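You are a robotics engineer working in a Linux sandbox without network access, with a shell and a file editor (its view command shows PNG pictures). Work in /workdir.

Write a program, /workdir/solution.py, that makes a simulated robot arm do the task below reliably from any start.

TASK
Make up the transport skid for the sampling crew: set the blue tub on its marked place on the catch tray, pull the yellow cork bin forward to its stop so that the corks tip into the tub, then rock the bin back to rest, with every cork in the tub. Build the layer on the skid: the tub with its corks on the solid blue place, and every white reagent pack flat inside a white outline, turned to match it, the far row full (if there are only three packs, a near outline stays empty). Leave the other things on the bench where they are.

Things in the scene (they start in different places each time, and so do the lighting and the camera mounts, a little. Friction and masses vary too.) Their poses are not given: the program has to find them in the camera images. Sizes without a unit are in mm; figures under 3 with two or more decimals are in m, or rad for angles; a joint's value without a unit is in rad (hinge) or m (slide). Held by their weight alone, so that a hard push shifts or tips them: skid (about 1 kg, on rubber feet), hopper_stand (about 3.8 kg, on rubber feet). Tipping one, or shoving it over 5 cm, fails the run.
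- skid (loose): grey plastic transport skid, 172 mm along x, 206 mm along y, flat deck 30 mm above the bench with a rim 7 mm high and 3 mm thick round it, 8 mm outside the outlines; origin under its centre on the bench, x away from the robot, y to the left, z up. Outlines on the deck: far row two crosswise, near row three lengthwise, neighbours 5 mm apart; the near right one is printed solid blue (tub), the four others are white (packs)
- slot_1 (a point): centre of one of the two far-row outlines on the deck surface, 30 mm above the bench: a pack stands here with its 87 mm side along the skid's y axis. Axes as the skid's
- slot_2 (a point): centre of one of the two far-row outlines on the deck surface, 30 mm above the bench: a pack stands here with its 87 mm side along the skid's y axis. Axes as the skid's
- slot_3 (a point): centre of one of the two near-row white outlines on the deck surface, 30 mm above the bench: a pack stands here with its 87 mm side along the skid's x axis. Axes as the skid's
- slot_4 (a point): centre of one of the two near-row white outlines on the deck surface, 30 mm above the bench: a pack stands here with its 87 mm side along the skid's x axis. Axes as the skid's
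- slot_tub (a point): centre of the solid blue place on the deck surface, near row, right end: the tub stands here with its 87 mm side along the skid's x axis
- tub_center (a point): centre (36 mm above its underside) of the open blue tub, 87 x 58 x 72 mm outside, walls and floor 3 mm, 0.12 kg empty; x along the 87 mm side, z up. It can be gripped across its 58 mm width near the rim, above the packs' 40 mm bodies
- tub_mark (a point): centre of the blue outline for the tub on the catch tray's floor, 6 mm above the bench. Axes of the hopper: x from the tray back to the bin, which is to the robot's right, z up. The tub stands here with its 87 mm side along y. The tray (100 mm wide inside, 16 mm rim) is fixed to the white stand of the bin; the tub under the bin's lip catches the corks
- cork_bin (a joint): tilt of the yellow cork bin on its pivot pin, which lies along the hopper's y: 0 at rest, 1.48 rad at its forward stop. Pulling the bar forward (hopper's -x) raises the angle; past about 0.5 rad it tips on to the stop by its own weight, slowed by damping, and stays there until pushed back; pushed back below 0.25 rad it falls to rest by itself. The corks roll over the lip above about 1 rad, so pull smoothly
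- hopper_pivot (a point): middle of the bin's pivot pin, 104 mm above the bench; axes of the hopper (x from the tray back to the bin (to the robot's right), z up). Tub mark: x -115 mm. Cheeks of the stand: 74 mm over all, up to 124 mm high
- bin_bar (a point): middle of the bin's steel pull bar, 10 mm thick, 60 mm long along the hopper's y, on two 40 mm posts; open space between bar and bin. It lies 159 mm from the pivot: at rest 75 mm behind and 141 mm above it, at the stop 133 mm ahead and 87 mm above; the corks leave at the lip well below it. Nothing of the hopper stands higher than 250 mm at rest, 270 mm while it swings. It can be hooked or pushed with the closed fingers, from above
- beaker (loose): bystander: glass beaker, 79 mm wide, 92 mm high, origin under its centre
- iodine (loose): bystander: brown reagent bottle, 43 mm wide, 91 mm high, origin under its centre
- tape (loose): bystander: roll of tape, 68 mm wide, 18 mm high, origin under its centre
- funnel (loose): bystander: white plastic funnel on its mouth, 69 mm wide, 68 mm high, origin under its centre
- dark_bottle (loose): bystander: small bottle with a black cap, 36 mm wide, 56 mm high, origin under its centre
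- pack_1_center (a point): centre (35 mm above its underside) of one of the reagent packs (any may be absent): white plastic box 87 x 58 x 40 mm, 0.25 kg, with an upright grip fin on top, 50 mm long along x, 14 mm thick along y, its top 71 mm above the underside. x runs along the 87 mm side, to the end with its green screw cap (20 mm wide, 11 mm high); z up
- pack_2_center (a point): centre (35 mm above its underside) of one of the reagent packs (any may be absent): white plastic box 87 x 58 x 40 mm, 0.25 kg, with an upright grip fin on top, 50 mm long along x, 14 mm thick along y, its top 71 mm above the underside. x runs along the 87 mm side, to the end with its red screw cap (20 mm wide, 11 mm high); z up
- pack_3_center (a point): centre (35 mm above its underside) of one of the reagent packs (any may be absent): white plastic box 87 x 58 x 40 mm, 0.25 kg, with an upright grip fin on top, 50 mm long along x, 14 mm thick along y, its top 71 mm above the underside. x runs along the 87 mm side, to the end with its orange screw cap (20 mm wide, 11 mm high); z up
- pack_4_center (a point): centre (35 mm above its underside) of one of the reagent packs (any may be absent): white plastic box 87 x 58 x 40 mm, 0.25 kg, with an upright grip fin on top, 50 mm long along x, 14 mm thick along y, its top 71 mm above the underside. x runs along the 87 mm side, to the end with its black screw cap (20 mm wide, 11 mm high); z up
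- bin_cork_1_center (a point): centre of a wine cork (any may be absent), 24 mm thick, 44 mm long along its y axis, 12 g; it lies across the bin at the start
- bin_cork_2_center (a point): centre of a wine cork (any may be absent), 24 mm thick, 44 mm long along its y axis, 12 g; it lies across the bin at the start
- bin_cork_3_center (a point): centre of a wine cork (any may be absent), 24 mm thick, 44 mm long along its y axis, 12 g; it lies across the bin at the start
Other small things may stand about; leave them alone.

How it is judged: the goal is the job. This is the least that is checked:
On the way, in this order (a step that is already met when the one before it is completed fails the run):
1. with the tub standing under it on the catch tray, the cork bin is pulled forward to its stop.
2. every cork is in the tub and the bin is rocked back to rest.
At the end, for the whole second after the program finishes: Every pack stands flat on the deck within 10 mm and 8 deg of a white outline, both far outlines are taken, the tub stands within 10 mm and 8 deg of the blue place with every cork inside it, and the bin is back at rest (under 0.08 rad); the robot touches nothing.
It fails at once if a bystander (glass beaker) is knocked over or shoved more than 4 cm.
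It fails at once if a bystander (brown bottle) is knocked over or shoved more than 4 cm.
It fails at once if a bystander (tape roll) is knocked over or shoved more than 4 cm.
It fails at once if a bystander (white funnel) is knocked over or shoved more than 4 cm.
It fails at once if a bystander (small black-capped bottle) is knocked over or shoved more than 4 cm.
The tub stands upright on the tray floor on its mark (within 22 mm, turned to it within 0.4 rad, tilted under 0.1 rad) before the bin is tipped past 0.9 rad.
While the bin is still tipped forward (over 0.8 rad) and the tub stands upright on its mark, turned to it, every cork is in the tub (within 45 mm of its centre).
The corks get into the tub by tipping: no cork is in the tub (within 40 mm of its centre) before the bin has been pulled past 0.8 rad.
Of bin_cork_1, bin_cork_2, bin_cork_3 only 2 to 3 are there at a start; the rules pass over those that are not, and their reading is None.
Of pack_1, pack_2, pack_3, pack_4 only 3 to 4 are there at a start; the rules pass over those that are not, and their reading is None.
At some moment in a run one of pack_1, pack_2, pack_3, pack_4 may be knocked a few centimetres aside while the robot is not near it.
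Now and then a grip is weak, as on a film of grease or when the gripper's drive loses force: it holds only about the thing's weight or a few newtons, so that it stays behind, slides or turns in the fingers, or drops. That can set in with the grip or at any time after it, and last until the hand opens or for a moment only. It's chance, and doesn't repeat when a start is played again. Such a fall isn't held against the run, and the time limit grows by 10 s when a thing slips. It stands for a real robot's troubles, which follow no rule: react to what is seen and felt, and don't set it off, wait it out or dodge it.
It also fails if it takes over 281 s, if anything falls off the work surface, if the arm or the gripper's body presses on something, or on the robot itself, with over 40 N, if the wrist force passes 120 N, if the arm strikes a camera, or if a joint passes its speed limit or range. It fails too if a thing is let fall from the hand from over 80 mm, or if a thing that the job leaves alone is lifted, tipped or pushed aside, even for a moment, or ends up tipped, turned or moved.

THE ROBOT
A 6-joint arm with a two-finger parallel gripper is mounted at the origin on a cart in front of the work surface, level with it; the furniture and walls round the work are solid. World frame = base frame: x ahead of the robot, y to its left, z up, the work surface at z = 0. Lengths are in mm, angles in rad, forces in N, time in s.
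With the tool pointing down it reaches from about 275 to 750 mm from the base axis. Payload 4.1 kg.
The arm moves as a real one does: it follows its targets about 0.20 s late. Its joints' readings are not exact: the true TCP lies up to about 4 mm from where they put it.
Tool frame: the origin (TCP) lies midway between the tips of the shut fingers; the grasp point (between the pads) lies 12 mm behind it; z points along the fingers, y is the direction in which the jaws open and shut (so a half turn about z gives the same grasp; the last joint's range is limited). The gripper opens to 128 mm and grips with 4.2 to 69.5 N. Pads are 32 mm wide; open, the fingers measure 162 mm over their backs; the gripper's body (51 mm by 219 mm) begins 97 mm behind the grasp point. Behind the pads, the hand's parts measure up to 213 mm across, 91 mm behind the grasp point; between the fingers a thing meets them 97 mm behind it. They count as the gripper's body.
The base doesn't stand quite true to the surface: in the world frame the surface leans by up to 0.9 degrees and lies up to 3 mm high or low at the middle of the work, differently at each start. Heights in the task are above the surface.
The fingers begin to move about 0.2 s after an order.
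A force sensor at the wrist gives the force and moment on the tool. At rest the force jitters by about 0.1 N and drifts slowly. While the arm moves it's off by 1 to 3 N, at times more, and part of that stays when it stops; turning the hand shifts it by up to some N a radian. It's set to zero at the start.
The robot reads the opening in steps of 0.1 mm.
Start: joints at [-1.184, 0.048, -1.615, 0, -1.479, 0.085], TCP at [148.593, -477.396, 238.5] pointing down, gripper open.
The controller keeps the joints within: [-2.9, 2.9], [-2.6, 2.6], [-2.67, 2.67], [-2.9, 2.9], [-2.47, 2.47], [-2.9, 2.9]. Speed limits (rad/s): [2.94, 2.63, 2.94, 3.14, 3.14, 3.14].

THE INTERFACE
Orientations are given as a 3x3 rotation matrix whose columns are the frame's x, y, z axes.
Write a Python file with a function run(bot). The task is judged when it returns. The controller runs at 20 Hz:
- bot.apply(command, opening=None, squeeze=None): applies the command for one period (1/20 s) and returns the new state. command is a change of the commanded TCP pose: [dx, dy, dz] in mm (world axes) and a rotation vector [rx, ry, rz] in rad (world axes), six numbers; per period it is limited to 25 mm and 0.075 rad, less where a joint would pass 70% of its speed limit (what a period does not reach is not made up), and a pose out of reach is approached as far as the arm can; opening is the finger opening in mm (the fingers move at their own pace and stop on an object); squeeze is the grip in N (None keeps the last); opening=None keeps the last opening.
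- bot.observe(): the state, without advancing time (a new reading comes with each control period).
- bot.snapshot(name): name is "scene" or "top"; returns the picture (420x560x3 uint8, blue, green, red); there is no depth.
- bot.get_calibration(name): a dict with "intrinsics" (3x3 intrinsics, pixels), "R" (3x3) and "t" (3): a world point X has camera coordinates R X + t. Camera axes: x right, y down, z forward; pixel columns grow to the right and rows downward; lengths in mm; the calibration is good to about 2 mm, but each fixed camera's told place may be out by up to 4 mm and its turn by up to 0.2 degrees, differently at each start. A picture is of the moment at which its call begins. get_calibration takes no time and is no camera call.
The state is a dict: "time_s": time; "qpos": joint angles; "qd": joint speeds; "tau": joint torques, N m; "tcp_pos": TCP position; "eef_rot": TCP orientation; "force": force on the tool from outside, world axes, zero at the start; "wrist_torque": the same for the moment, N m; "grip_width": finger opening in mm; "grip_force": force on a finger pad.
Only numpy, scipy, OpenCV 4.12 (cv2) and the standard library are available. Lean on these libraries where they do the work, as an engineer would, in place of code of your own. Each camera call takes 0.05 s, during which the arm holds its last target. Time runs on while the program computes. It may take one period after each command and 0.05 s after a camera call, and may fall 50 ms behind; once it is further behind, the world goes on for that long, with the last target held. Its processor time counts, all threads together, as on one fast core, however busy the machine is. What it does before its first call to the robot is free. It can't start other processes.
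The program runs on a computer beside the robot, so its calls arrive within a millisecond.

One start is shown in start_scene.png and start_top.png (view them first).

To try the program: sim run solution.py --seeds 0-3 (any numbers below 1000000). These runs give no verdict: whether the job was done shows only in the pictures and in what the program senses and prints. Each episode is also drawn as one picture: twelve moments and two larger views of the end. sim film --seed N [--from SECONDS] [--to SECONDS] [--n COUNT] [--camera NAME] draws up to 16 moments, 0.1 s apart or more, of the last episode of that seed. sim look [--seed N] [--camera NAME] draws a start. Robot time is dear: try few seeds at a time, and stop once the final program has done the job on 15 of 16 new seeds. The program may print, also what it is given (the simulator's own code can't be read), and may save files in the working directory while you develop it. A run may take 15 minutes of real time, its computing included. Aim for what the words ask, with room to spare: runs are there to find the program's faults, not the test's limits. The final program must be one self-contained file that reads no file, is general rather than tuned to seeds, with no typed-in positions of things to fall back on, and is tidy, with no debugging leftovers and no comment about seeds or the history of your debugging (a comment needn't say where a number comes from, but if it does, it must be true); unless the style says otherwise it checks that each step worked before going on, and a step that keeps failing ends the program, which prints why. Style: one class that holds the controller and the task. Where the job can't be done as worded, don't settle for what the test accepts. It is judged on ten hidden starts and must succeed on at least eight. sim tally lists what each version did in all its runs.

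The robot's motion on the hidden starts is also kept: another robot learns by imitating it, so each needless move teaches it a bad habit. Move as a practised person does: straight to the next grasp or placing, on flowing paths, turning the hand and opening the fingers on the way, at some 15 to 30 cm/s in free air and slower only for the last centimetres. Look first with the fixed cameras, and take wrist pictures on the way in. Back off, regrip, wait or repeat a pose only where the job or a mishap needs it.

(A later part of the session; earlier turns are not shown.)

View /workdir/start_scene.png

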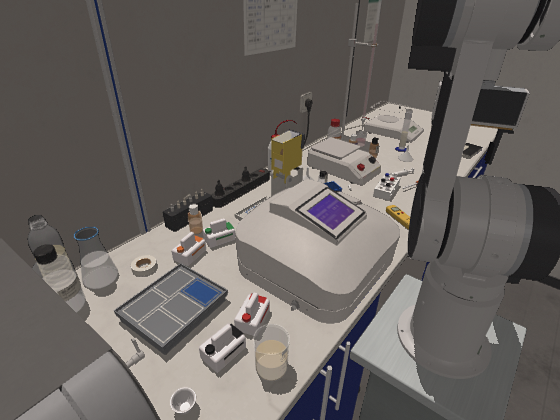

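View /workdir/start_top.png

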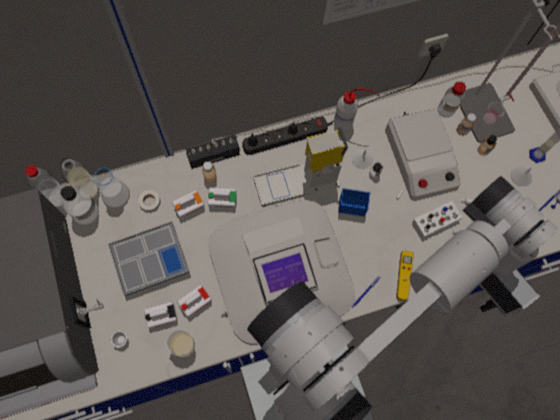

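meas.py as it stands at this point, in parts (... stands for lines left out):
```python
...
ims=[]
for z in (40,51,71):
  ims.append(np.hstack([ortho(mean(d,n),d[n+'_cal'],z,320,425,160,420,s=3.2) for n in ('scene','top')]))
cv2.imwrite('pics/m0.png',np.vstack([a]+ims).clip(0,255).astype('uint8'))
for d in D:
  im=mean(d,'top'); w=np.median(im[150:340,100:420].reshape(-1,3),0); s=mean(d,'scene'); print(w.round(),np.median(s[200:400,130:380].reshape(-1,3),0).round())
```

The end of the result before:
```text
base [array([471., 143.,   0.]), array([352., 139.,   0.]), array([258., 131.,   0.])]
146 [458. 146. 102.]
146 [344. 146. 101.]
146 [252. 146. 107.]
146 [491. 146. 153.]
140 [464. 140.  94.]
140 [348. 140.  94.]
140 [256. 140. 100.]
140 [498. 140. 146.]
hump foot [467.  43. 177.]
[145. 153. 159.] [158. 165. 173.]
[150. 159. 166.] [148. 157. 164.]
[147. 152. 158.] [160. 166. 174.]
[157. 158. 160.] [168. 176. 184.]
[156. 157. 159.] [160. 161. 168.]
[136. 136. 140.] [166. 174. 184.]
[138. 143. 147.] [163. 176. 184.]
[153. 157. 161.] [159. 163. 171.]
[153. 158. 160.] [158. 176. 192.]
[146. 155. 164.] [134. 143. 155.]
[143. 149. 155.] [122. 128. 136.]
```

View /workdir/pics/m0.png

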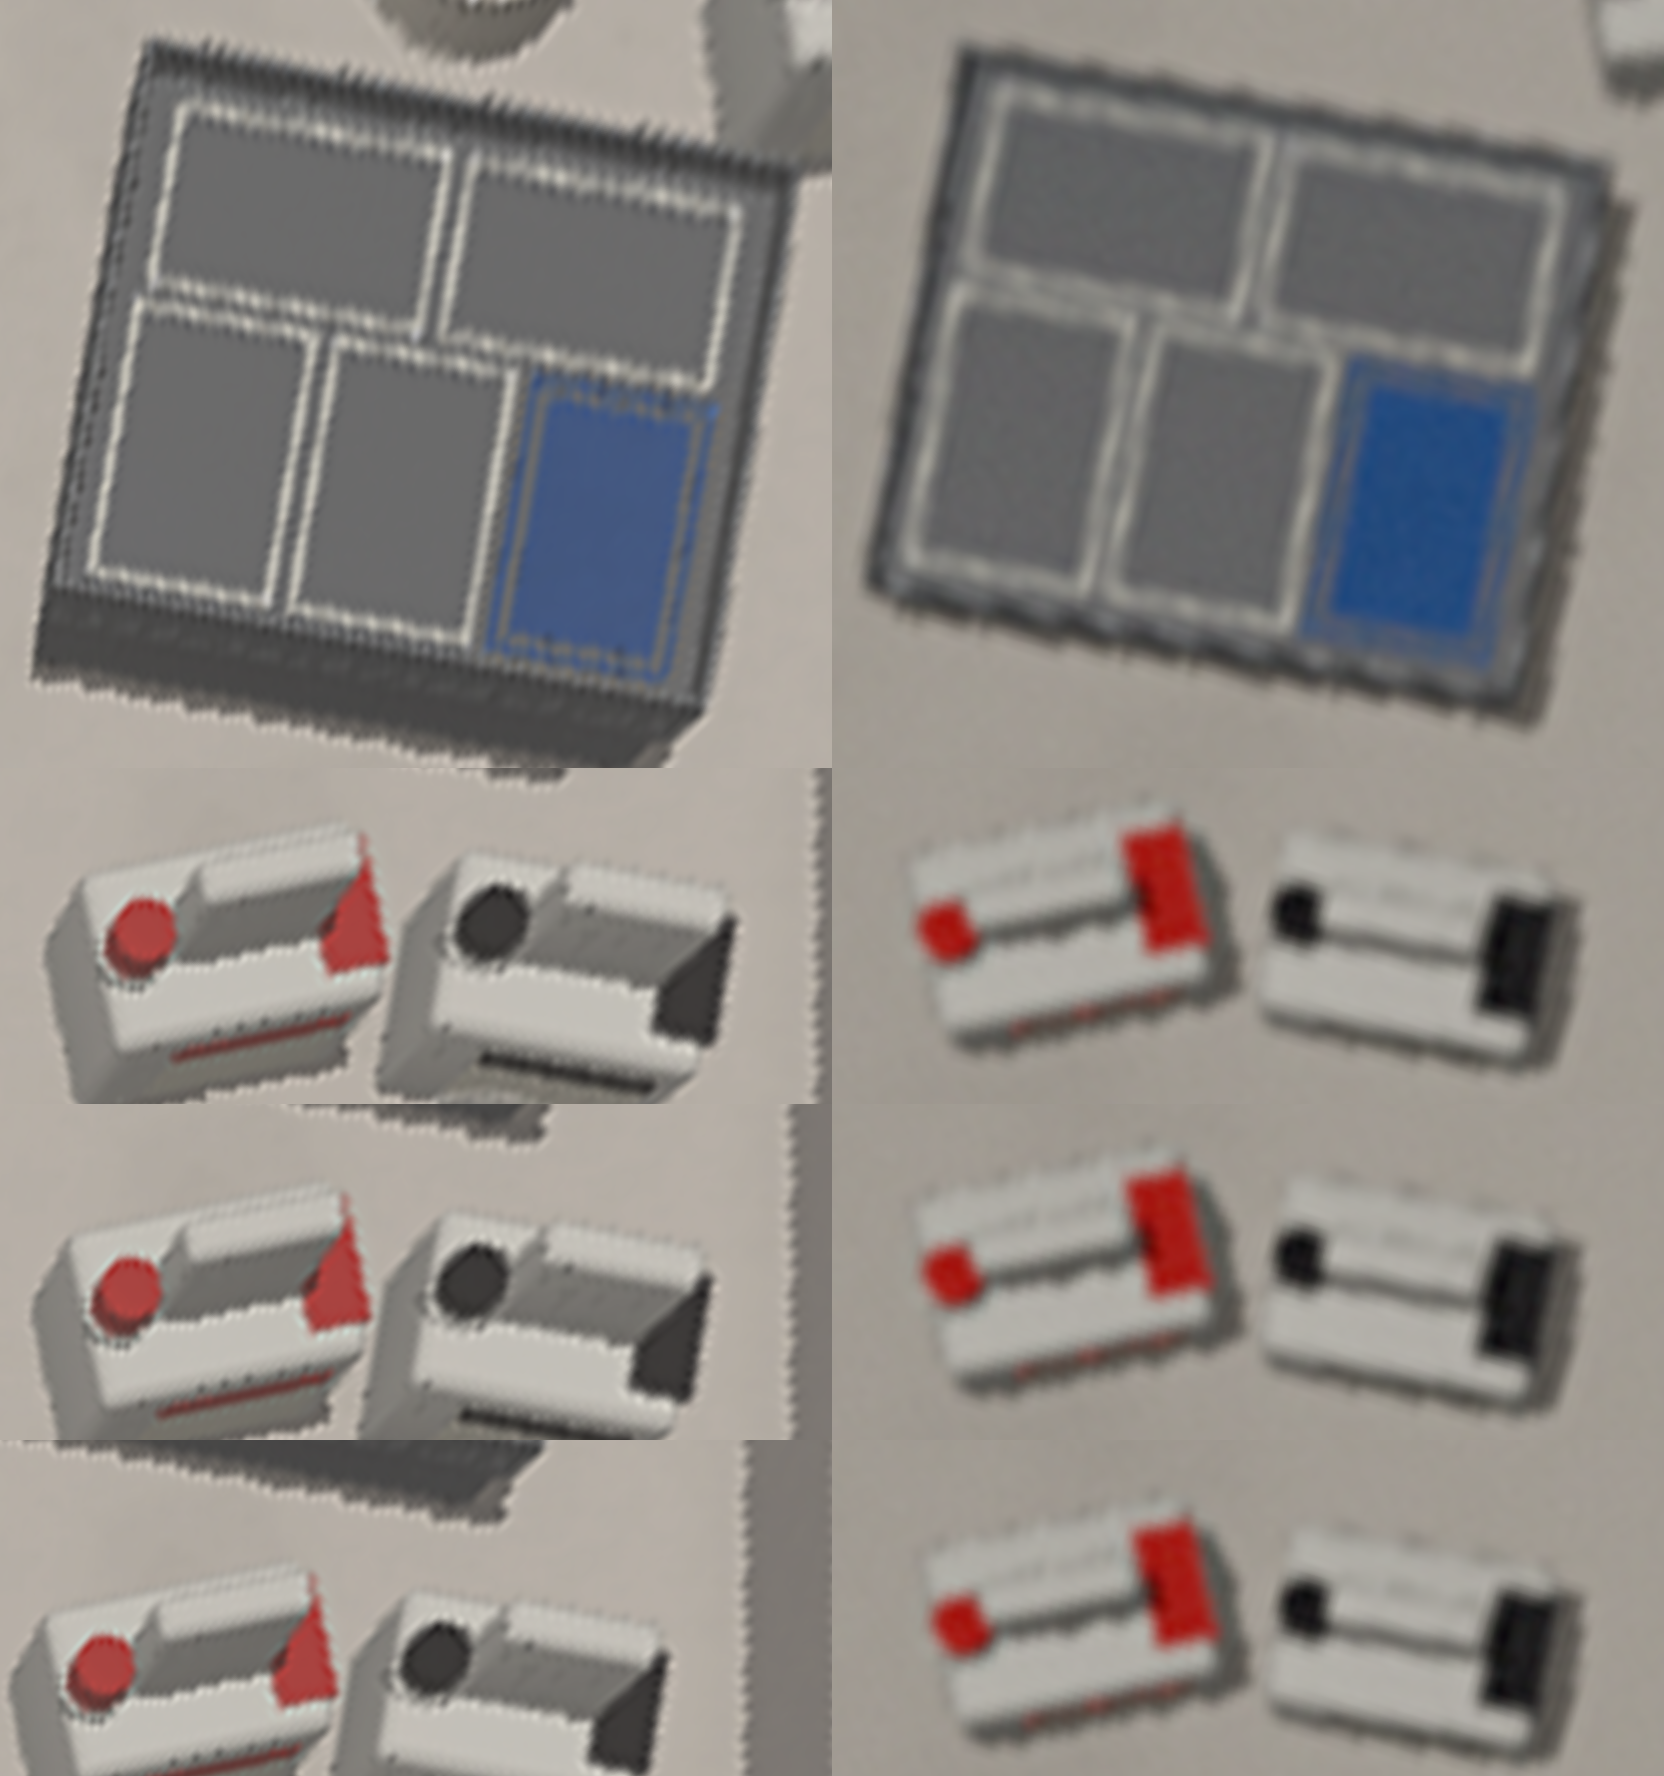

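```bash
cd /workdir; cat > p1.py <<'E'
"""Make up the transport skid: lay the packs, tip the corks into the tub, add the tub.

Things are found by fitting their edges in the two fixed cameras.  A Kalman filter
merges those sightings, views of the thing in the hand and every touch-down into an
estimate of the cameras' errors and of the bench's lean.

The tub is held by its ends: held across its width, the long gripper body would hit
the bin when the tub is on its mark.  The packs go first, which frees the tub's ends.

Lengths are in mm and angles in rad.  A hand pose is [x, y, z, yaw, lean, roll], where
lean turns the hand about the jaws' axis and all-zero angles point the fingers down.
"""
from collections import deque
from types import SimpleNamespace

import cv2
import numpy as np
from scipy.spatial.transform import Rotation

DT = 0.05
UP = np.array([0.0, 0.0, 1.0])
REACH = (275.0, 780.0)

# Things.
BOX = np.array([87.0, 58.0])
PACK_BODY, PACK_CAP, PACK_TOP, FIN_THICKNESS = 40.0, 51.0, 71.0, 14.0
TUB_TOP = 72.0
SKID, DECK, SKID_RIM = np.array([172.0, 206.0]), 30.0, 37.0
FAR_SLOTS = [(46.0, -46.0, np.pi / 2), (46.0, 46.0, np.pi / 2)]     # x, y, yaw on the skid
NEAR_SLOTS = [(-31.5, 0.0, 0.0), (-31.5, 63.0, 0.0)]
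TUB_SLOT = (-31.5, -63.0, 0.0)
TRAY_FLOOR = 6.0
PIVOT = np.array([115.0, 0.0, 104.0])       # from the bench under the tub mark
BAR_RADIUS, BAR_REST, BIN_STOP = 159.7, -0.489, 1.48

# Vision.  A colour is its hue in degrees, its hue tolerance and BGR weights that bring it out.
COLOURS = {"green": (132, 35, (0, 1, -1)), "red": (0, 12, (0, -1, 1)),
           "orange": (26, 14, (-1, 0, 1)), "black": (None, None, (-0.33, -0.33, -0.33)),
           "blue": (217, 22, (1, 0, -1)), "yellow": (50, 13, (-1, 0, 1)),
           "purple": (262, 20, (1, -1, 0))}
PACK_COLOURS = ("green", "red", "orange", "black")
CREASE, WHITE_LINE, COLOUR_EDGE, COLOUR_LINE = range(4)
STANDING = (20, 20, 0.01, 1e-4, 1e-4, 0.3)   # how far a fit may shift and turn a thing

# Parts of the filter's state: camera turns and shifts, bench plane, shift in the fingers.
CAMERA_ERROR = {"scene": slice(0, 6), "top": slice(6, 12)}
PLANE, SLIP = slice(12, 15), slice(15, 18)
PRIOR = np.array(([0.0022] * 3 + [2.6] * 3) * 2 + [2.2, 0.008, 0.008] + [1.0] * 3)

# Hand and motion.
FINGER = np.array([32.0, 17.0, 103.0])
HAND_BODY = np.array([51.0, 219.0, 110.0])


def turn(vector):
    """Rotation matrix of a rotation vector."""
    return cv2.Rodrigues(np.asarray(vector, float))[0]


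def attitude(yaw, lean=0.0, roll=0.0):
    return turn([0, 0, yaw]) @ turn([0, lean, 0]) @ turn([roll, 0, 0])


def half_turns(angle, near=0.0):
    """The angle, give or take half turns, that is closest to `near`."""
    return near + (angle - near + np.pi / 2) % np.pi - np.pi / 2


def grid(*axes):
    return np.stack(np.meshgrid(*axes, indexing="ij"), -1).reshape(-1, len(axes)).astype(float)


def rectangle(size, centre=(0, 0)):
    return np.array([[1, 1], [-1, 1], [-1, -1], [1, -1]]) * np.asarray(size) / 2 + centre


def block(size, bottom, top, centre=(0, 0)):
    """Lowest and highest corner of an upright box."""
    corners = rectangle(size, centre)
    return np.array([[*corners[2], bottom], [*corners[0], top]])


def prism_edges(outline, bottom, top, kind):
    """Samples of a prism's edges: point, tangent, both face normals, prism centre, kind."""
    ring = np.c_[outline, np.zeros(len(outline))]
    sides = np.roll(ring, -1, 0) - ring
    normals = np.cross(sides, UP)
    centre = ring.mean(0) + UP * (bottom + top) / 2
    rows = []
    for i, (corner, side, normal) in enumerate(zip(ring, sides, normals)):
        for start, span, other in ((corner + UP * top, side, UP), (corner + UP * bottom, side, -UP),
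                                   (corner + UP * bottom, UP * (top - bottom), normals[i - 1])):
            length = np.linalg.norm(span)
            count = round(length / (3.0 if kind == COLOUR_EDGE else 5.0))
            rows += [np.r_[start + span * (k + 0.5) / count, span / length, normal, other, centre, kind]
                     for k in range(count)]
    return np.array(rows)


def project(camera, points):
    q = (points - camera.centre) @ camera.matrix.T
    return q[..., :2] / q[..., 2:]


def sample(image, pixels):
    return cv2.remap(image, pixels.astype(np.float32), None, cv2.INTER_LINEAR)


class SkidJob:
    def __init__(self, bot):
        self.bot = bot
        self.skid, self.hopper, self.tub = self.model_skid(), self.model_hopper(), self.model_tub()
        self.instrument = self.model_instrument()
        self.packs = [self.model_pack(colour) for colour in PACK_COLOURS]
        self.belief, self.covariance = np.zeros(len(PRIOR)), np.diag(PRIOR ** 2)
        self.calibration = {name: bot.get_calibration(name) for name in CAMERA_ERROR}
        self.state = bot.observe()
        self.grip = None
#INIT

    # ---------------------------------------------------------------- models

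    @staticmethod
    def model(name, colour, **shape):
        """A thing, with its origin on its underside.

        edges: what is fitted; solids: boxes that hide and obstruct; on, off: points that do
        and do not show its colour; anchor: middle of its colour blob; middle: height of the
        point whose pixel is kept per camera in `pixels`; level: height it stands on.
        """
        return SimpleNamespace(name=name, colour=colour, pixels={}, yaw=0.0, tilt=(0.0, 0.0),
                               level=0.0, slot=None, **shape)

    def model_pack(self, colour):
        around = np.linspace(0, 2 * np.pi, 20, endpoint=False)
        cap = 10 * np.c_[np.cos(around), np.sin(around)] + (32.5, 0)
        edges = [prism_edges(rectangle(BOX - 2.4), 1.2, PACK_BODY - 1.2, CREASE),
                 prism_edges(rectangle((48, 12)), PACK_BODY, PACK_TOP - 1, CREASE),
                 prism_edges(cap, 43, PACK_CAP, COLOUR_EDGE),
                 prism_edges(rectangle((17, 38), (-34.5, 0)), 40.5, 40.5, COLOUR_EDGE)]
        return self.model(
            colour + " pack", colour, edges=np.vstack(edges), middle=42.0, anchor=(32.5, 0, 48),
            solids=[block(BOX, 0, PACK_BODY), block((50, FIN_THICKNESS), 0, PACK_TOP),
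                    block((17, 17), 0, PACK_CAP, (32.5, 0))],
            on=np.r_[grid([29, 36], [-4, 0, 4], [49]), grid([-36], [-13, -8, -3, 3, 8, 13], [40])],
            off=np.r_[grid([-15, 0, 15, 34], [-21, 21], [40]), grid([-12, 0, 12], [0], [70])],
            yaws=np.arange(-np.pi, np.pi, np.pi / 24), spread=[-3, 0, 3],
            width=FIN_THICKNESS, tips=48.0, squeeze=45.0, jaws_in=40.0, jaws_out=28.0)

    def model_tub(self):
        return self.model(
            "tub", "blue", edges=prism_edges(rectangle(BOX), 0, TUB_TOP, COLOUR_EDGE),
            middle=36.0, anchor=(0, 0, 36), solids=[block(BOX, 0, TUB_TOP)],
            on=grid([-40, 0, 40], [-26, 26], [4, 36, 68]), off=np.empty((0, 3)),
            yaws=np.arange(0, np.pi, np.pi / 24), spread=[-8, -4, 0, 4, 8],
            width=BOX[0], tips=54.0, squeeze=35.0, jaws_in=108.0, jaws_out=94.0)

    def model_skid(self):
        slots = FAR_SLOTS + NEAR_SLOTS
        edges = np.vstack([prism_edges(rectangle((BOX[::-1] if yaw else BOX) - 3, (x, y)),
                                       DECK, DECK, WHITE_LINE) for x, y, yaw in slots])
        lines, centres = edges[::3, :3], edges[::3, 12:15]
        return self.model(
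            "skid", "blue", edges=edges, middle=DECK, anchor=(*TUB_SLOT[:2], DECK),
            solids=[block(SKID, 0, DECK)], on=lines, off=0.7 * lines + 0.3 * centres,
            yaws=np.arange(-0.8, 0.8, 0.02), spread=[-3, 0, 3])

    def model_hopper(self):
        """The hopper, with its origin under the tub mark."""
        edges = prism_edges(rectangle(BOX[::-1] - 2), TRAY_FLOOR, TRAY_FLOOR, COLOUR_LINE)
        line = edges[::3, :3]
        return self.model(
            "hopper", "blue", edges=edges, middle=TRAY_FLOOR, anchor=(137, -22, 195),
            solids=[block((112, 76), 0, 250, (143, 0))], on=line, off=line * (0.7, 0.7, 1),
            yaws=np.arange(-0.5, 0.5, 0.04) - np.pi / 2, spread=np.arange(-24, 25, 3))

    def model_instrument(self):
        """The big instrument that is carried round or over, with its origin under its screen."""
        return self.model(
            "instrument", "purple", middle=197.0,
            solids=[block((375, 372), 0, 115, (40, 0)), block((365, 320), 0, 150, (35, 0)),
                    block((335, 250), 0, 178, (25, 0)), block((225, 180), 0, 214, (38, 0))])

    def things(self):
        everything = [self.skid, self.hopper, self.instrument, self.tub] + self.packs
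        return [thing for thing in everything if thing.pixels]

    # ---------------------------------------------------------------- estimation

    def camera(self, name, belief):
        told, error = self.calibration[name], belief[CAMERA_ERROR[name]]
        return SimpleNamespace(matrix=told["intrinsics"] @ told["R"] @ turn(error[:3]),
                               centre=error[3:] - told["R"].T @ told["t"])

    @staticmethod
    def bench(point, belief):
        """Height of the bench under a point."""
        return belief[PLANE] @ (1.0, point[0] - np.mean(REACH), point[1])

    def back_project(self, name, pixel, height, belief):
        """The point on a pixel's ray that is `height` above the bench."""
        camera = self.camera(name, belief)
        ray = np.linalg.solve(camera.matrix, [*pixel, 1.0])
        drop = camera.centre[2] - self.bench(camera.centre, belief) - height
        return camera.centre + ray * drop / (belief[PLANE][1:] @ ray[:2] - ray[2])

    def position(self, thing, belief=None):
        """Origin of a standing thing, from the nearer camera if that saw it."""
        belief = self.belief if belief is None else belief
        name = "scene" if "scene" in thing.pixels else "top"
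        middle = self.back_project(name, thing.pixels[name], thing.level + thing.middle, belief)
        return middle - self.axes(thing)[:, 2] * thing.middle

    @staticmethod
    def axes(thing):
        return attitude(thing.yaw, *thing.tilt)

    def learn(self, residual, noise, gate=4.0):
        """Kalman update towards residual(belief) = 0; False if that is too unlikely."""
        error = np.atleast_1d(residual(self.belief))
        slopes = np.array([(residual(self.belief + step) - error) / step.sum()
                           for step in np.diag(PRIOR * 0.01)]).T
        inverse = np.linalg.inv(slopes @ self.covariance @ slopes.T + noise ** 2 * np.eye(len(error)))
        if error @ inverse @ error > gate ** 2:
            return False
        gain = self.covariance @ slopes.T @ inverse
        self.belief = self.belief - gain @ error
        self.covariance = self.covariance - gain @ slopes @ self.covariance
        return True

    def match_cameras(self, thing):
        """Both cameras must put a thing that both saw in the same place."""
        def disagreement(belief):
            a, b = (self.back_project(name, pixel, thing.level + thing.middle, belief)
                    for name, pixel in thing.pixels.items())
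            return (a - b)[:2]
        if len(thing.pixels) == 2:
            self.learn(disagreement, 1.0)

    # ---------------------------------------------------------------- vision

    def look(self, name):
        """A picture, scaled so that the bench and the other pale things are about 1."""
        image = self.bot.snapshot(name).astype(np.float32)
        some = image[::8, ::8].reshape(-1, 3)
        brightness = some.sum(1)
        image /= np.median(some[brightness >= np.percentile(brightness, 70)], axis=0)
        return SimpleNamespace(name=name, image=image, state=self.state, layers={})

    @staticmethod
    def colour_match(bgr, colour):
        """How well pixels show a colour, from 0 to 1."""
        hue, saturation, value = cv2.split(cv2.cvtColor(bgr, cv2.COLOR_BGR2HSV))
        if colour == "black":
            return np.clip(1.6 * (0.9 - value * (1 + saturation)), 0, 1)
        if colour == "white":
            return np.clip(value, 0, 1)
        centre, tolerance, _ = COLOURS[colour]
        apart = 180 - np.abs(np.abs(hue - centre) - 180)
        return (apart < tolerance) * np.clip((saturation - 0.25) * 5, 0, 1) * (value * saturation > 0.08)

    def blobs(self, view, colour):
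        """Pixels in the middle of the spots of a colour, the largest first."""
        match = self.colour_match(view.image, colour)
        if colour == "black":
            spots = cv2.GaussianBlur(match, (0, 0), 1.8) - cv2.GaussianBlur(match, (0, 0), 4.0)
            peaks = (spots > 0.15) & (spots == cv2.dilate(spots, np.ones((5, 5))))
            return np.argwhere(peaks)[:, ::-1]
        _, _, stats, centres = cv2.connectedComponentsWithStats((match > 0.5).astype(np.uint8), connectivity=4)
        areas = stats[1:, cv2.CC_STAT_AREA]
        return [centres[1 + i] for i in np.argsort(-areas) if areas[i] >= 8]

    def contrast(self, view, thing, origins, rotations):
        """For each pose, how much better the thing's `on` points match than its `off` points."""
        points = np.r_[thing.on, thing.off] @ rotations.transpose(0, 2, 1) + origins[:, None]
        bgr = sample(view.image, project(self.camera(view.name, self.belief), points))
        if thing is self.hopper:
            match = 6 * (bgr[..., 0] - bgr[..., 2])
        elif thing is self.skid:
            match = 3 * self.colour_match(bgr, "white")
        else:
            match = self.colour_match(bgr, thing.colour)
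        on, off = np.split(match, [len(thing.on)], axis=1)
        return on.mean(1) - (off.mean(1) if off.size else 0)

    def guesses(self, view, thing):
        """The few likeliest poses of a thing anywhere within reach, as (origin, yaw, level)."""
        shifts = grid(thing.spread, thing.spread, [0])
        yaws = np.repeat(thing.yaws, len(shifts))
        rotations = Rotation.from_euler("z", yaws[:, None]).as_matrix()
        offsets = np.tile(shifts, (len(thing.yaws), 1)) - rotations @ thing.anchor
        found = []
        for pixel in self.blobs(view, "yellow" if thing is self.hopper else thing.colour):
            raised = self.back_project(view.name, pixel, DECK + thing.anchor[2], self.belief)
            level = DECK if thing is not self.skid and self.over_skid(raised) else 0.0
            anchor = self.back_project(view.name, pixel, level + thing.anchor[2], self.belief)
            if anchor[0] > 0 and REACH[0] < np.hypot(*anchor[:2]) < REACH[1]:
                scores = self.contrast(view, thing, anchor + offsets, rotations)
                best = scores.argmax()
                found.append((scores[best], anchor + offsets[best], yaws[best], level))
        found.sort(key=lambda guess: -guess[0])
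        return [guess[1:] for guess in found[:4] if guess[0] > 0.3]

    def over_skid(self, point, margin=0.0):
        local = (point - self.position(self.skid)) @ self.axes(self.skid)
        return bool(np.all(np.abs(local[:2]) < SKID / 2 + margin))

    def visible_edges(self, view, thing, origin, rotation):
        """The edge samples that are not hidden by the thing itself, other things or the hand."""
        eye = self.camera(view.name, self.belief).centre
        edges = thing.edges
        towards = (eye - origin) @ rotation - edges[:, :3]
        first, second = (np.sum(towards * edges[:, k:k + 3], 1) > 0 for k in (6, 9))
        edges = edges[np.where(edges[:, 15] == CREASE, first | second, first ^ second)]
        points = origin + edges[:, :3] @ rotation.T
        rays = eye - points
        rays /= np.linalg.norm(rays, axis=1, keepdims=True)
        across = (view.state["grip_width"] + FINGER[1]) / 2
        hand = [block(FINGER[:2] + 9, -FINGER[2], 5, (0, y)) for y in (-across, across)]
        hand.append(block(HAND_BODY[:2] + 9, -FINGER[2] - HAND_BODY[2], -FINGER[2]))
        blockers = [(thing.solids, origin, rotation), (hand, view.state["tcp_pos"], view.state["eef_rot"])]
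        blockers += [(other.solids, self.position(other), self.axes(other))
                     for other in [self.tub] + self.packs if other.pixels and other is not thing]
        seen = np.ones(len(edges), bool)
        for solids, base, axes in blockers:
            for low, high in solids:
                cuts = (np.array([low + 1.5, high - 1.5])[:, None] - (points - base) @ axes) / (rays @ axes + 1e-9)
                seen &= cuts.max(0).min(1) < np.maximum(cuts.min(0).max(1), 2.0)
        return edges[seen]

    @staticmethod
    def find_edges(layers, pixels, normals, kinds, reach):
        """Distance along each normal to the edge or line in the picture, and its strength."""
        steps = np.arange(-reach - 2, reach + 2.1, 0.5)
        both = sample(layers, pixels[:, None] + steps[:, None] * normals[:, None])
        kinds = kinds[:, None]
        profile = np.where(kinds >= COLOUR_EDGE, both[..., 1], both[..., 0])
        fall = profile[:, 1:-5] - profile[:, 5:-1]
        ridge = 2 * profile[:, 3:-3] - profile[:, :-6] - profile[:, 6:]
        response = np.select([kinds == CREASE, kinds == COLOUR_EDGE], [np.abs(fall), fall], ridge)
        before, here, after = response[:, :-2], response[:, 1:-1], response[:, 2:]
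        steps = steps[4:-4]
        peaks = np.where((here >= before) & (here > after), np.maximum(here, 0), 0)
        best = (peaks / (1 + (steps / reach) ** 2)).argmax(1)
        at = np.arange(len(best)), best
        bend = np.maximum(2 * here[at] - before[at] - after[at], 1e-6)
        return steps[best] + np.clip(0.25 * (after[at] - before[at]) / bend, -0.25, 0.25), peaks[at]

    def fit(self, views, thing, origin, rotation, freedom):
        """Move a thing's model on to its edges in the pictures; None if it is not there."""
        middle = origin + rotation[:, 2] * thing.middle
        sources = []
        for view in views:
            if thing.colour not in view.layers:
                mix = np.array([(0.33, 0.33, 0.33), COLOURS[thing.colour][2]])
                view.layers[thing.colour] = cv2.GaussianBlur(cv2.transform(view.image, mix), (0, 0), 0.6)
            edges = self.visible_edges(view, thing, origin, rotation)
            if len(edges) < 25:
                return None
            sources.append((self.camera(view.name, self.belief), view.layers[thing.colour], edges))
        stiffness, moved = np.diag(1 / np.square(freedom)), np.zeros(6)
        for reach in (4.0, 3.0, 2.0, 1.5, 1.5):
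            rows = []
            for camera, layers, edges in sources:
                arms = edges[:, :3] - UP * thing.middle
                points = middle + arms @ rotation.T
                pixels = project(camera, points)
                along = project(camera, points + edges[:, 3:6] @ rotation.T) - pixels
                normals = along[:, ::-1] * (1, -1) / np.linalg.norm(along, axis=1, keepdims=True)
                outward = pixels - project(camera, points + (edges[:, 12:15] - edges[:, :3]) @ rotation.T)
                normals[np.sum(normals * outward, 1) < 0] *= -1
                slopes = np.sum((project(camera, points + np.eye(3)[:, None]) - pixels) * normals, 2).T
                rows.append(np.column_stack([slopes, np.cross(arms, slopes @ rotation),
                                             *self.find_edges(layers, pixels, normals, edges[:, 15], reach)]))
            rows = np.vstack(rows)
            slopes, distance, clear = rows[:, :6], rows[:, 6], np.clip(rows[:, 7] / 0.1 - 0.2, 0, 1)
            step = np.zeros(6)
            for scale in (reach, reach / 2, reach / 3):
                weighted = slopes.T * 4 * clear / (1 + ((distance - slopes @ step) / scale) ** 2)
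                step = np.linalg.solve(weighted @ slopes + stiffness, weighted @ distance - stiffness @ moved)
            middle, rotation, moved = middle + step[:3], rotation @ turn(step[3:]), moved + step
        origin = middle - rotation[:, 2] * thing.middle
        support = np.mean(np.minimum(2 * clear, 1) * (np.abs(distance - slopes @ step) < 0.8))
        contrast = min(self.contrast(view, thing, origin[None], rotation[None])[0] for view in views)
#DEBUGFIT
        if support < 0.45 or contrast < 0.25:
            return None
        return SimpleNamespace(middle=middle, origin=origin, rotation=rotation, score=support + contrast / 2,
                               yaw=np.arctan2(rotation[1, 0], rotation[0, 0]), support=support, contrast=contrast,
                               pixels={view.name: project(source[0], middle) for view, source in zip(views, sources)})

    def search(self, view, thing):
        """Look for a standing thing everywhere in a picture, and note where it is."""
        fits = [(self.fit([view], thing, origin, attitude(yaw), STANDING), level)
                for origin, yaw, level in self.guesses(view, thing)]
        fits = [(fit, level) for fit, level in fits if fit and fit.score > 0.8]
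        if fits:
            fit, thing.level = max(fits, key=lambda found: found[0].score)
            thing.pixels, thing.yaw, thing.tilt = fit.pixels, fit.yaw, (0.0, 0.0)
        return bool(fits)

    def confirm(self, views, thing):
        """Measure a thing again about where it was; False if no picture shows it there."""
        fits = [self.fit([view], thing, self.position(thing), self.axes(thing), STANDING) for view in views]
        fits = [fit for fit in fits if fit]
        if fits:
            thing.pixels = {name: pixel for fit in fits for name, pixel in fit.pixels.items()}
            thing.yaw = np.mean([half_turns(fit.yaw, thing.yaw) for fit in fits])
        return bool(fits)
E
cat > t1.py <<'E'
import sys,time; from util import load; import numpy as np, cv2
src=open('p1.py').read().replace('#DEBUGFIT','        LOG.append((thing.name,views[0].name,origin.round(),round(support,2),round(float(contrast),2))); LAST[:]=[edges,pixels,normals,distance-slopes@step,clear,slopes,rotation]')
LOG=[];LAST=[]; exec(src)
np.set_printoptions(precision=1,suppress=True,linewidth=200)
class B:
    def __init__(s,d): s.d=d
    def observe(s): return s.d['state']
    def get_calibration(s,n): return s.d[n+'_cal']
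    def snapshot(s,n): return s.d[n][0]
tiles=[];RES=[]
for d in load():
    j=SkidJob(B(d)); t=time.process_time(); top,sc=j.look('top'),j.look('scene'); print('----')
    for th in [j.skid,j.hopper,j.tub]+j.packs:
        LOG.clear(); ok=j.search(top,th); th.log=[l[2:] for l in LOG]
    for th in [j.skid,j.hopper,j.tub]+j.packs:
        s=''
        if th.pixels and th is not j.hopper:
            fs=[]
            for v in (top,sc):
                f=j.fit([v],th,j.position(th),j.axes(th),STANDING); fs.append(f); s+=' %s %.2f %.2f'%(v.name,*LOG[-1][3:])
                if f and 'pack' in th.name:
                    RES.append((v.name,th.name,*LAST))
                    c=f.pixels[v.name].round().astype(int); im=cv2.resize(d[v.name][0][c[1]-28:c[1]+28,c[0]-28:c[0]+28],None,fx=5,fy=5,interpolation=cv2.INTER_CUBIC)
                    for p in LAST[1]: cv2.circle(im,tuple(((p-c+28+.5)*5).astype(int)),1,(255,0,255),-1)
                    tiles.append(im)
            j.confirm([top,sc],th)
            if all(fs): s+=' diff %s dyaw %.1f'%((fs[0].middle-fs[1].middle)[:2],np.degrees(fs[0].yaw-fs[1].yaw))
            j.match_cameras(th)
        print(th.name, j.position(th) if th.pixels else None,'%.0f'%np.degrees(th.yaw),s,'|',[(int(a[0]),int(a[1]),float(b),c) for a,b,c in th.log])
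    print('t',time.process_time()-t,'plane',j.belief[PLANE]*(1,57,57),'instr',j.back_project('scene',j.blobs(sc,'purple')[0],197,j.belief))
cv2.imwrite('pics/m0.png',np.vstack([np.hstack(tiles[i:i+6]) for i in range(0,30,6)]))
E
python3 t1.py
```

View /workdir/pics/m0.png

```text
----
skid [554.9 315.4   0.1] -10  top 1.00 0.66 scene 1.00 0.81 diff [4.4 4.2] dyaw 0.0 | [(558, 318, 1.0, 0.66)]
hopper [ 661.4 -109.1    0. ] -95  | [(664, -107, 1.0, 0.81), (756, -223, 0.26, 0.3), (170, -219, 0.08, 0.2)]
tub [ 529.7 -332.1   -0. ] 84  top 0.72 0.97 scene 0.31 0.11 | [(532, -330, 0.74, 0.97), (156, 384, 0.08, 0.41), (514, 260, 0.46, 0.49), (235, -245, 0.02, 0.0)]
green pack [684.1 162.1  -0.4] 98  top 0.75 1.00 scene 0.80 0.85 diff [ 2.1 -2.4] dyaw 0.4 | [(686, 165, 0.76, 1.0), (686, 165, 0.64, 0.74)]
red pack [374.8 347.1   1.6] 102  top 0.81 1.00 scene 0.70 0.83 diff [ 1.9 -1.2] dyaw 0.6 | [(379, 349, 0.81, 1.0), (379, 349, 0.66, 0.73), (545, -552, 0.22, 0.5), (418, -575, 0.31, 0.24)]
orange pack None 0  | [(769, 33, 0.28, 0.34), (296, -411, 0.24, 0.25)]
black pack [366.3 238.5   1.7] 79  top 0.77 0.97 scene 0.78 0.85 diff [1.2 0.5] dyaw 1.5 | [(371, 241, 0.77, 0.97), (119, -716, 0.35, 0.31), (133, -334, 0.27, 0.58), (372, 239, 0.44, 0.67)]
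t 2.551650917999999 plane [-0.1 -0.1  0.4] instr [332.6 -32.  196.9]
----
skid [546.8 321.3  -1. ] -9  top 0.99 0.66 scene 1.00 0.97 diff [ 7.  -1.8] dyaw -0.0 | [(550, 321, 0.99, 0.66), (190, 281, 0.12, 0.29)]
hopper [ 674.8 -111.9   -0.2] -104  | [(678, -113, 0.99, 0.7), (178, -227, 0.11, 0.3)]
tub [684.3 170.3  -1.3] 114  top 0.92 0.99 scene 0.93 0.94 diff [ 1.9 -2.5] dyaw -3.5 | [(687, 170, 0.92, 0.98), (158, 387, 0.13, 0.28), (160, 215, 0.26, 0.44), (502, 277, 0.31, 0.45)]
green pack [373.4 245.4  -0.7] 67  top 0.69 0.82 scene 0.72 1.00 diff [ 1.4 -3.4] dyaw 1.3 | [(376, 243, 0.7, 0.82), (376, 243, 0.58, 0.75)]
red pack [366.8 348.5  -0.6] 110  top 0.73 1.00 scene 0.65 0.75 diff [ 0.8 -0.6] dyaw 0.5 | [(370, 347, 0.73, 1.0), (370, 347, 0.58, 0.75), (545, -551, 0.22, 0.5), (415, -575, 0.24, 0.24)]
orange pack [672.3  46.7  -0.2] 95  top 0.72 1.00 scene 0.83 0.88 diff [ 0.6 -1.9] dyaw 0.4 | [(676, 45, 0.7, 1.0), (705, 24, 0.33, 0.77), (713, 32, 0.29, 0.72)]
black pack [ 514.7 -311.2   -3.6] 96  top 0.74 0.97 scene 0.39 0.15 | [(517, -312, 0.74, 0.97), (330, 514, 0.17, 0.56), (121, -695, 0.57, 0.67), (149, -350, 0.22, 0.64)]
t 1.5098910760000006 plane [-1.3  0.3  0.4] instr [333.5 -26.9 194.7]
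----
skid [541.5 316.6  -0.2] 2  top 0.89 0.36 scene 0.93 0.67 diff [-2.7 -3.6] dyaw 0.3 | [(540, 314, 0.89, 0.36)]
hopper [ 663.6 -123.4   -0.1] -102  | [(662, -126, 1.0, 0.73), (171, -232, 0.11, 0.27)]
tub [358.7 236.3  -0.9] 97  top 0.78 0.88 scene 0.99 0.91 diff [ 2.9 -2.8] dyaw 1.1 | [(359, 232, 0.78, 0.88), (154, 383, 0.13, 0.22), (493, 235, 0.15, 0.43)]
green pack [ 520.9 -336.1   -0.4] 100  top 0.77 0.95 scene 0.52 0.25 diff [-4.4  2. ] dyaw 4.4 | [(519, -339, 0.75, 0.95), (519, -339, 0.62, 0.58)]
red pack [656.2  51.1   1. ] 115  top 0.77 1.00 scene 0.78 0.75 diff [ 0.8 -0.2] dyaw 0.0 | [(656, 48, 0.77, 1.0), (656, 48, 0.64, 0.66), (544, -554, 0.27, 0.5), (417, -576, 0.33, 0.24)]
orange pack [364.8 346.6  -2.7] 104  top 0.78 1.00 scene 0.74 0.83 diff [ 0.3 -2.2] dyaw 0.5 | [(364, 342, 0.79, 1.0), (364, 341, 0.66, 0.76), (759, 35, 0.22, 0.37)]
black pack None 0  | [(606, -489, 0.23, 0.56), (124, -711, 0.36, 0.2), (146, -354, 0.2, 0.59), (131, -702, 0.45, 0.64)]
t 1.186950468000001 plane [-0.3  0.7 -0.1] instr [329.8 -26.8 194.3]
----
skid [557.6 324.3   0.7] -9  top 0.94 0.44 scene 1.00 0.76 diff [-6.6 -0.1] dyaw -0.6 | [(554, 324, 0.94, 0.44)]
hopper [ 667.9 -123.3    0.2] -102  | [(665, -124, 0.98, 0.75)]
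tub [ 522.8 -321.1   -0.1] 91  top 0.68 0.94 scene 0.46 0.09 | [(519, -322, 0.69, 0.94), (153, 370, 0.09, 0.22), (506, 281, 0.31, 0.47), (168, 536, 0.08, 0.19)]
green pack [365.2 233.6   1. ] 74  top 0.69 0.96 scene 0.74 0.95 diff [-0.5  1.3] dyaw 0.4 | [(362, 234, 0.69, 0.96), (361, 232, 0.53, 0.75)]
red pack [656.1  63.2  -0. ] 95  top 0.73 1.00 scene 0.74 0.85 diff [-0.4 -1. ] dyaw 0.0 | [(652, 62, 0.74, 1.0), (652, 62, 0.63, 0.75), (538, -553, 0.24, 0.5), (411, -574, 0.3, 0.23)]
orange pack [663.4 162.8  -0.2] 100  top 0.71 1.00 scene 0.77 0.86 diff [ 0.3 -1.6] dyaw 0.5 | [(660, 161, 0.7, 1.0), (660, 161, 0.62, 0.74), (760, 56, 0.25, 0.3)]
black pack [363.7 349.4   1.2] 106  top 0.77 0.95 scene 0.71 0.83 diff [ 1.3 -1.2] dyaw 1.1 | [(362, 348, 0.77, 0.95), (362, 348, 0.65, 0.77), (288, 20, 0.23, 0.58)]
t 1.0693502070000012 plane [ 0.4 -0.2  0. ] instr [335.2 -30.5 198.2]
----
skid [559.4 330.8   1. ] -5  top 0.97 0.51 scene 1.00 0.88 diff [-7.9  0.7] dyaw -0.2 | [(556, 330, 0.97, 0.51), (166, 345, 0.13, 0.17)]
hopper [ 664.  -123.8    0.2] -104  | [(660, -124, 1.0, 0.82), (645, -192, 0.42, 0.54), (175, -233, 0.16, 0.31)]
tub [659.2 177.2   0.6] 110  top 0.65 0.85 scene 0.84 0.89 diff [ 1.2 -1.5] dyaw -5.6 | [(655, 177, 0.65, 0.85), (155, 277, 0.08, 0.39), (154, 410, 0.1, 0.5), (153, 493, 0.12, 0.44)]
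green pack [373.6 232.8   1.6] 63  top 0.70 0.91 scene 0.75 1.00 diff [ 0.6 -0.4] dyaw 1.0 | [(371, 233, 0.7, 0.93), (370, 232, 0.57, 0.75)]
red pack [363.6 348.    2. ] 86  top 0.73 0.97 scene 0.73 0.92 diff [ 0.5 -0.4] dyaw 1.5 | [(361, 347, 0.73, 0.97), (361, 347, 0.62, 0.75), (537, -549, 0.23, 0.5), (412, -568, 0.34, 0.25)]
orange pack [ 528.9 -335.9   -1.5] 80  top 0.68 1.00 scene 0.46 0.15 | [(525, -336, 0.67, 1.0), (525, -336, 0.57, 0.67), (292, -392, 0.24, 0.07), (763, 74, 0.3, 0.26)]
black pack [657.8  41.9   0.3] 107  top 0.68 0.98 scene 0.68 0.89 diff [ 0.6 -3. ] dyaw -0.1 | [(654, 40, 0.68, 0.98), (597, -482, 0.26, 0.69), (177, -421, 0.29, 0.69)]
t 1.1594943010000005 plane [-0.1 -0.   0.6] instr [335.7 -30.4 196.6]
----
skid [555.5 319.5   0.6] -2  top 0.94 0.36 scene 1.00 0.64 diff [-4.6  1.1] dyaw -0.1 | [(553, 320, 0.94, 0.36)]
hopper [ 680.7 -116.6    0.1] -100  | [(678, -116, 1.0, 0.73), (179, -234, 0.11, 0.27)]
tub [ 533.5 -333.    -0.1] 93  top 0.88 0.59 scene 0.47 0.14 | [(154, 451, 0.09, 0.23), (156, 284, 0.11, 0.34), (154, 383, 0.07, 0.44), (531, -333, 0.88, 0.6)]
green pack [364.  347.6   0.2] 87  top 0.61 0.92 scene 0.67 0.92 diff [-0.2 -0.6] dyaw 2.0 | [(362, 347, 0.62, 0.9), (366, 346, 0.31, 0.7)]
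red pack [685.8 166.1   0.2] 113  top 0.63 1.00 scene 0.76 0.75 diff [ 1.7 -2.1] dyaw 0.1 | [(683, 166, 0.63, 1.0), (688, 164, 0.41, 0.67), (551, -555, 0.25, 0.5), (422, -578, 0.29, 0.21)]
orange pack [670.6  47.1  -0.2] 76  top 0.69 1.00 scene 0.71 1.00 diff [ 0.4 -0.8] dyaw 2.4 | [(668, 47, 0.68, 1.0), (667, 47, 0.6, 0.8), (715, 82, 0.27, 0.38), (236, -395, 0.26, 0.17)]
black pack [360.3 237.5   1.9] 112  top 0.82 0.90 scene 0.65 0.70 diff [-0.1  0.6] dyaw -0.2 | [(358, 238, 0.82, 0.9), (122, -708, 0.45, 0.4), (141, -363, 0.25, 0.69), (357, 238, 0.65, 0.63)]
t 1.3622445289999998 plane [-0.1 -0.2  0.3] instr [342.1 -35.8 197.2]
----
skid [554.9 333.1   0.3] -6  top 0.97 0.56 scene 0.97 0.73 diff [3.4 4.4] dyaw 0.2 | [(557, 336, 0.97, 0.56), (172, 538, 0.12, 0.24), (169, 302, 0.15, 0.13)]
hopper [ 650.6 -107.6    0.1] -94  | [(653, -105, 1.0, 0.74), (743, -220, 0.24, 0.26)]
tub [683.1 158.1  -0. ] 91  top 0.90 0.95 scene 0.99 1.00 diff [ 2.5 -0.8] dyaw -0.6 | [(686, 161, 0.89, 0.96), (506, 289, 0.44, 0.63), (158, 352, 0.11, 0.25), (159, 334, 0.11, 0.22)]
green pack [366.2 349.2   0.1] 91  top 0.74 0.96 scene 0.71 0.92 diff [ 1.4 -3.6] dyaw 1.7 | [(369, 350, 0.75, 0.96), (368, 349, 0.63, 0.77)]
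red pack [674.3  36.9   0.8] 72  top 0.78 1.00 scene 0.70 0.91 diff [ 1.5 -2.5] dyaw 1.5 | [(678, 38, 0.78, 1.0), (678, 38, 0.67, 0.83), (546, -548, 0.26, 0.5), (420, -569, 0.35, 0.25)]
orange pack None 0  | [(764, 25, 0.19, 0.45)]
black pack [366.  232.1   0.3] 112  top 0.86 0.99 scene 0.75 0.74 diff [ 0.6 -1.2] dyaw -0.9 | [(369, 233, 0.86, 0.99), (610, -484, 0.27, 0.66), (230, 646, 0.21, 0.65), (248, 675, 0.18, 0.73)]
t 1.4032851209999997 plane [-0.7  0.5  0.6] instr [333.9 -32.4 194.2]
----
skid [558.5 320.2  -1.4] 6  top 0.91 0.40 scene 1.00 0.71 diff [ 9.3 -3. ] dyaw -0.3 | [(563, 319, 0.91, 0.4)]
hopper [ 654.4 -103.    -0.4] -92  | [(659, -104, 1.0, 0.78), (471, -86, 0.22, 0.57), (174, -220, 0.07, 0.18)]
tub [371.1 346.2  -0.6] 114  top 0.81 1.00 scene 1.00 1.00 diff [1.2 1.3] dyaw -1.0 | [(377, 346, 0.78, 1.0), (151, 395, 0.07, 0.39), (180, 364, 0.17, 0.42), (529, 266, 0.43, 0.37)]
green pack [653.2 164.3  -0.8] 67  top 0.52 0.92 scene 0.69 0.91 diff [ 1.3 -3.2] dyaw 0.9 | [(658, 162, 0.52, 0.92), (656, 161, 0.49, 0.66)]
red pack [374.5 247.6   1. ] 107  top 0.70 1.00 scene 0.61 0.75 diff [ 0.3 -0.3] dyaw -0.1 | [(380, 247, 0.71, 1.0), (379, 246, 0.57, 0.66), (549, -552, 0.22, 0.5), (418, -578, 0.28, 0.31)]
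orange pack [ 522.  -318.8   -2.2] 118  top 0.62 0.83 scene 0.20 0.00 | [(526, -320, 0.62, 0.83), (522, -321, 0.4, 0.31), (703, 68, 0.16, 0.47)]
black pack [656.5  34.4  -1.2] 98  top 0.71 0.97 scene 0.61 0.85 diff [-1.3  1.8] dyaw -0.4 | [(661, 34, 0.71, 0.97), (140, -339, 0.2, 0.74), (595, -476, 0.28, 0.61), (753, -224, 0.41, 0.66)]
t 1.698796723000001 plane [-0.7 -0.2  0. ] instr [335.9 -26.7 197.2]
----
Traceback (most recent call last):
  File "/workdir/t1.py", line 14, in <module>
    LOG.clear(); ok=j.search(top,th); th.log=[l[2:] for l in LOG]
                    ~~~~~~~~^^^^^^^^
  File "<string>", line 395, in search
  File "<string>", line 295, in guesses
  File "<string>", line 305, in over_skid
  File "<string>", line 211, in position
KeyError: 'top'
```

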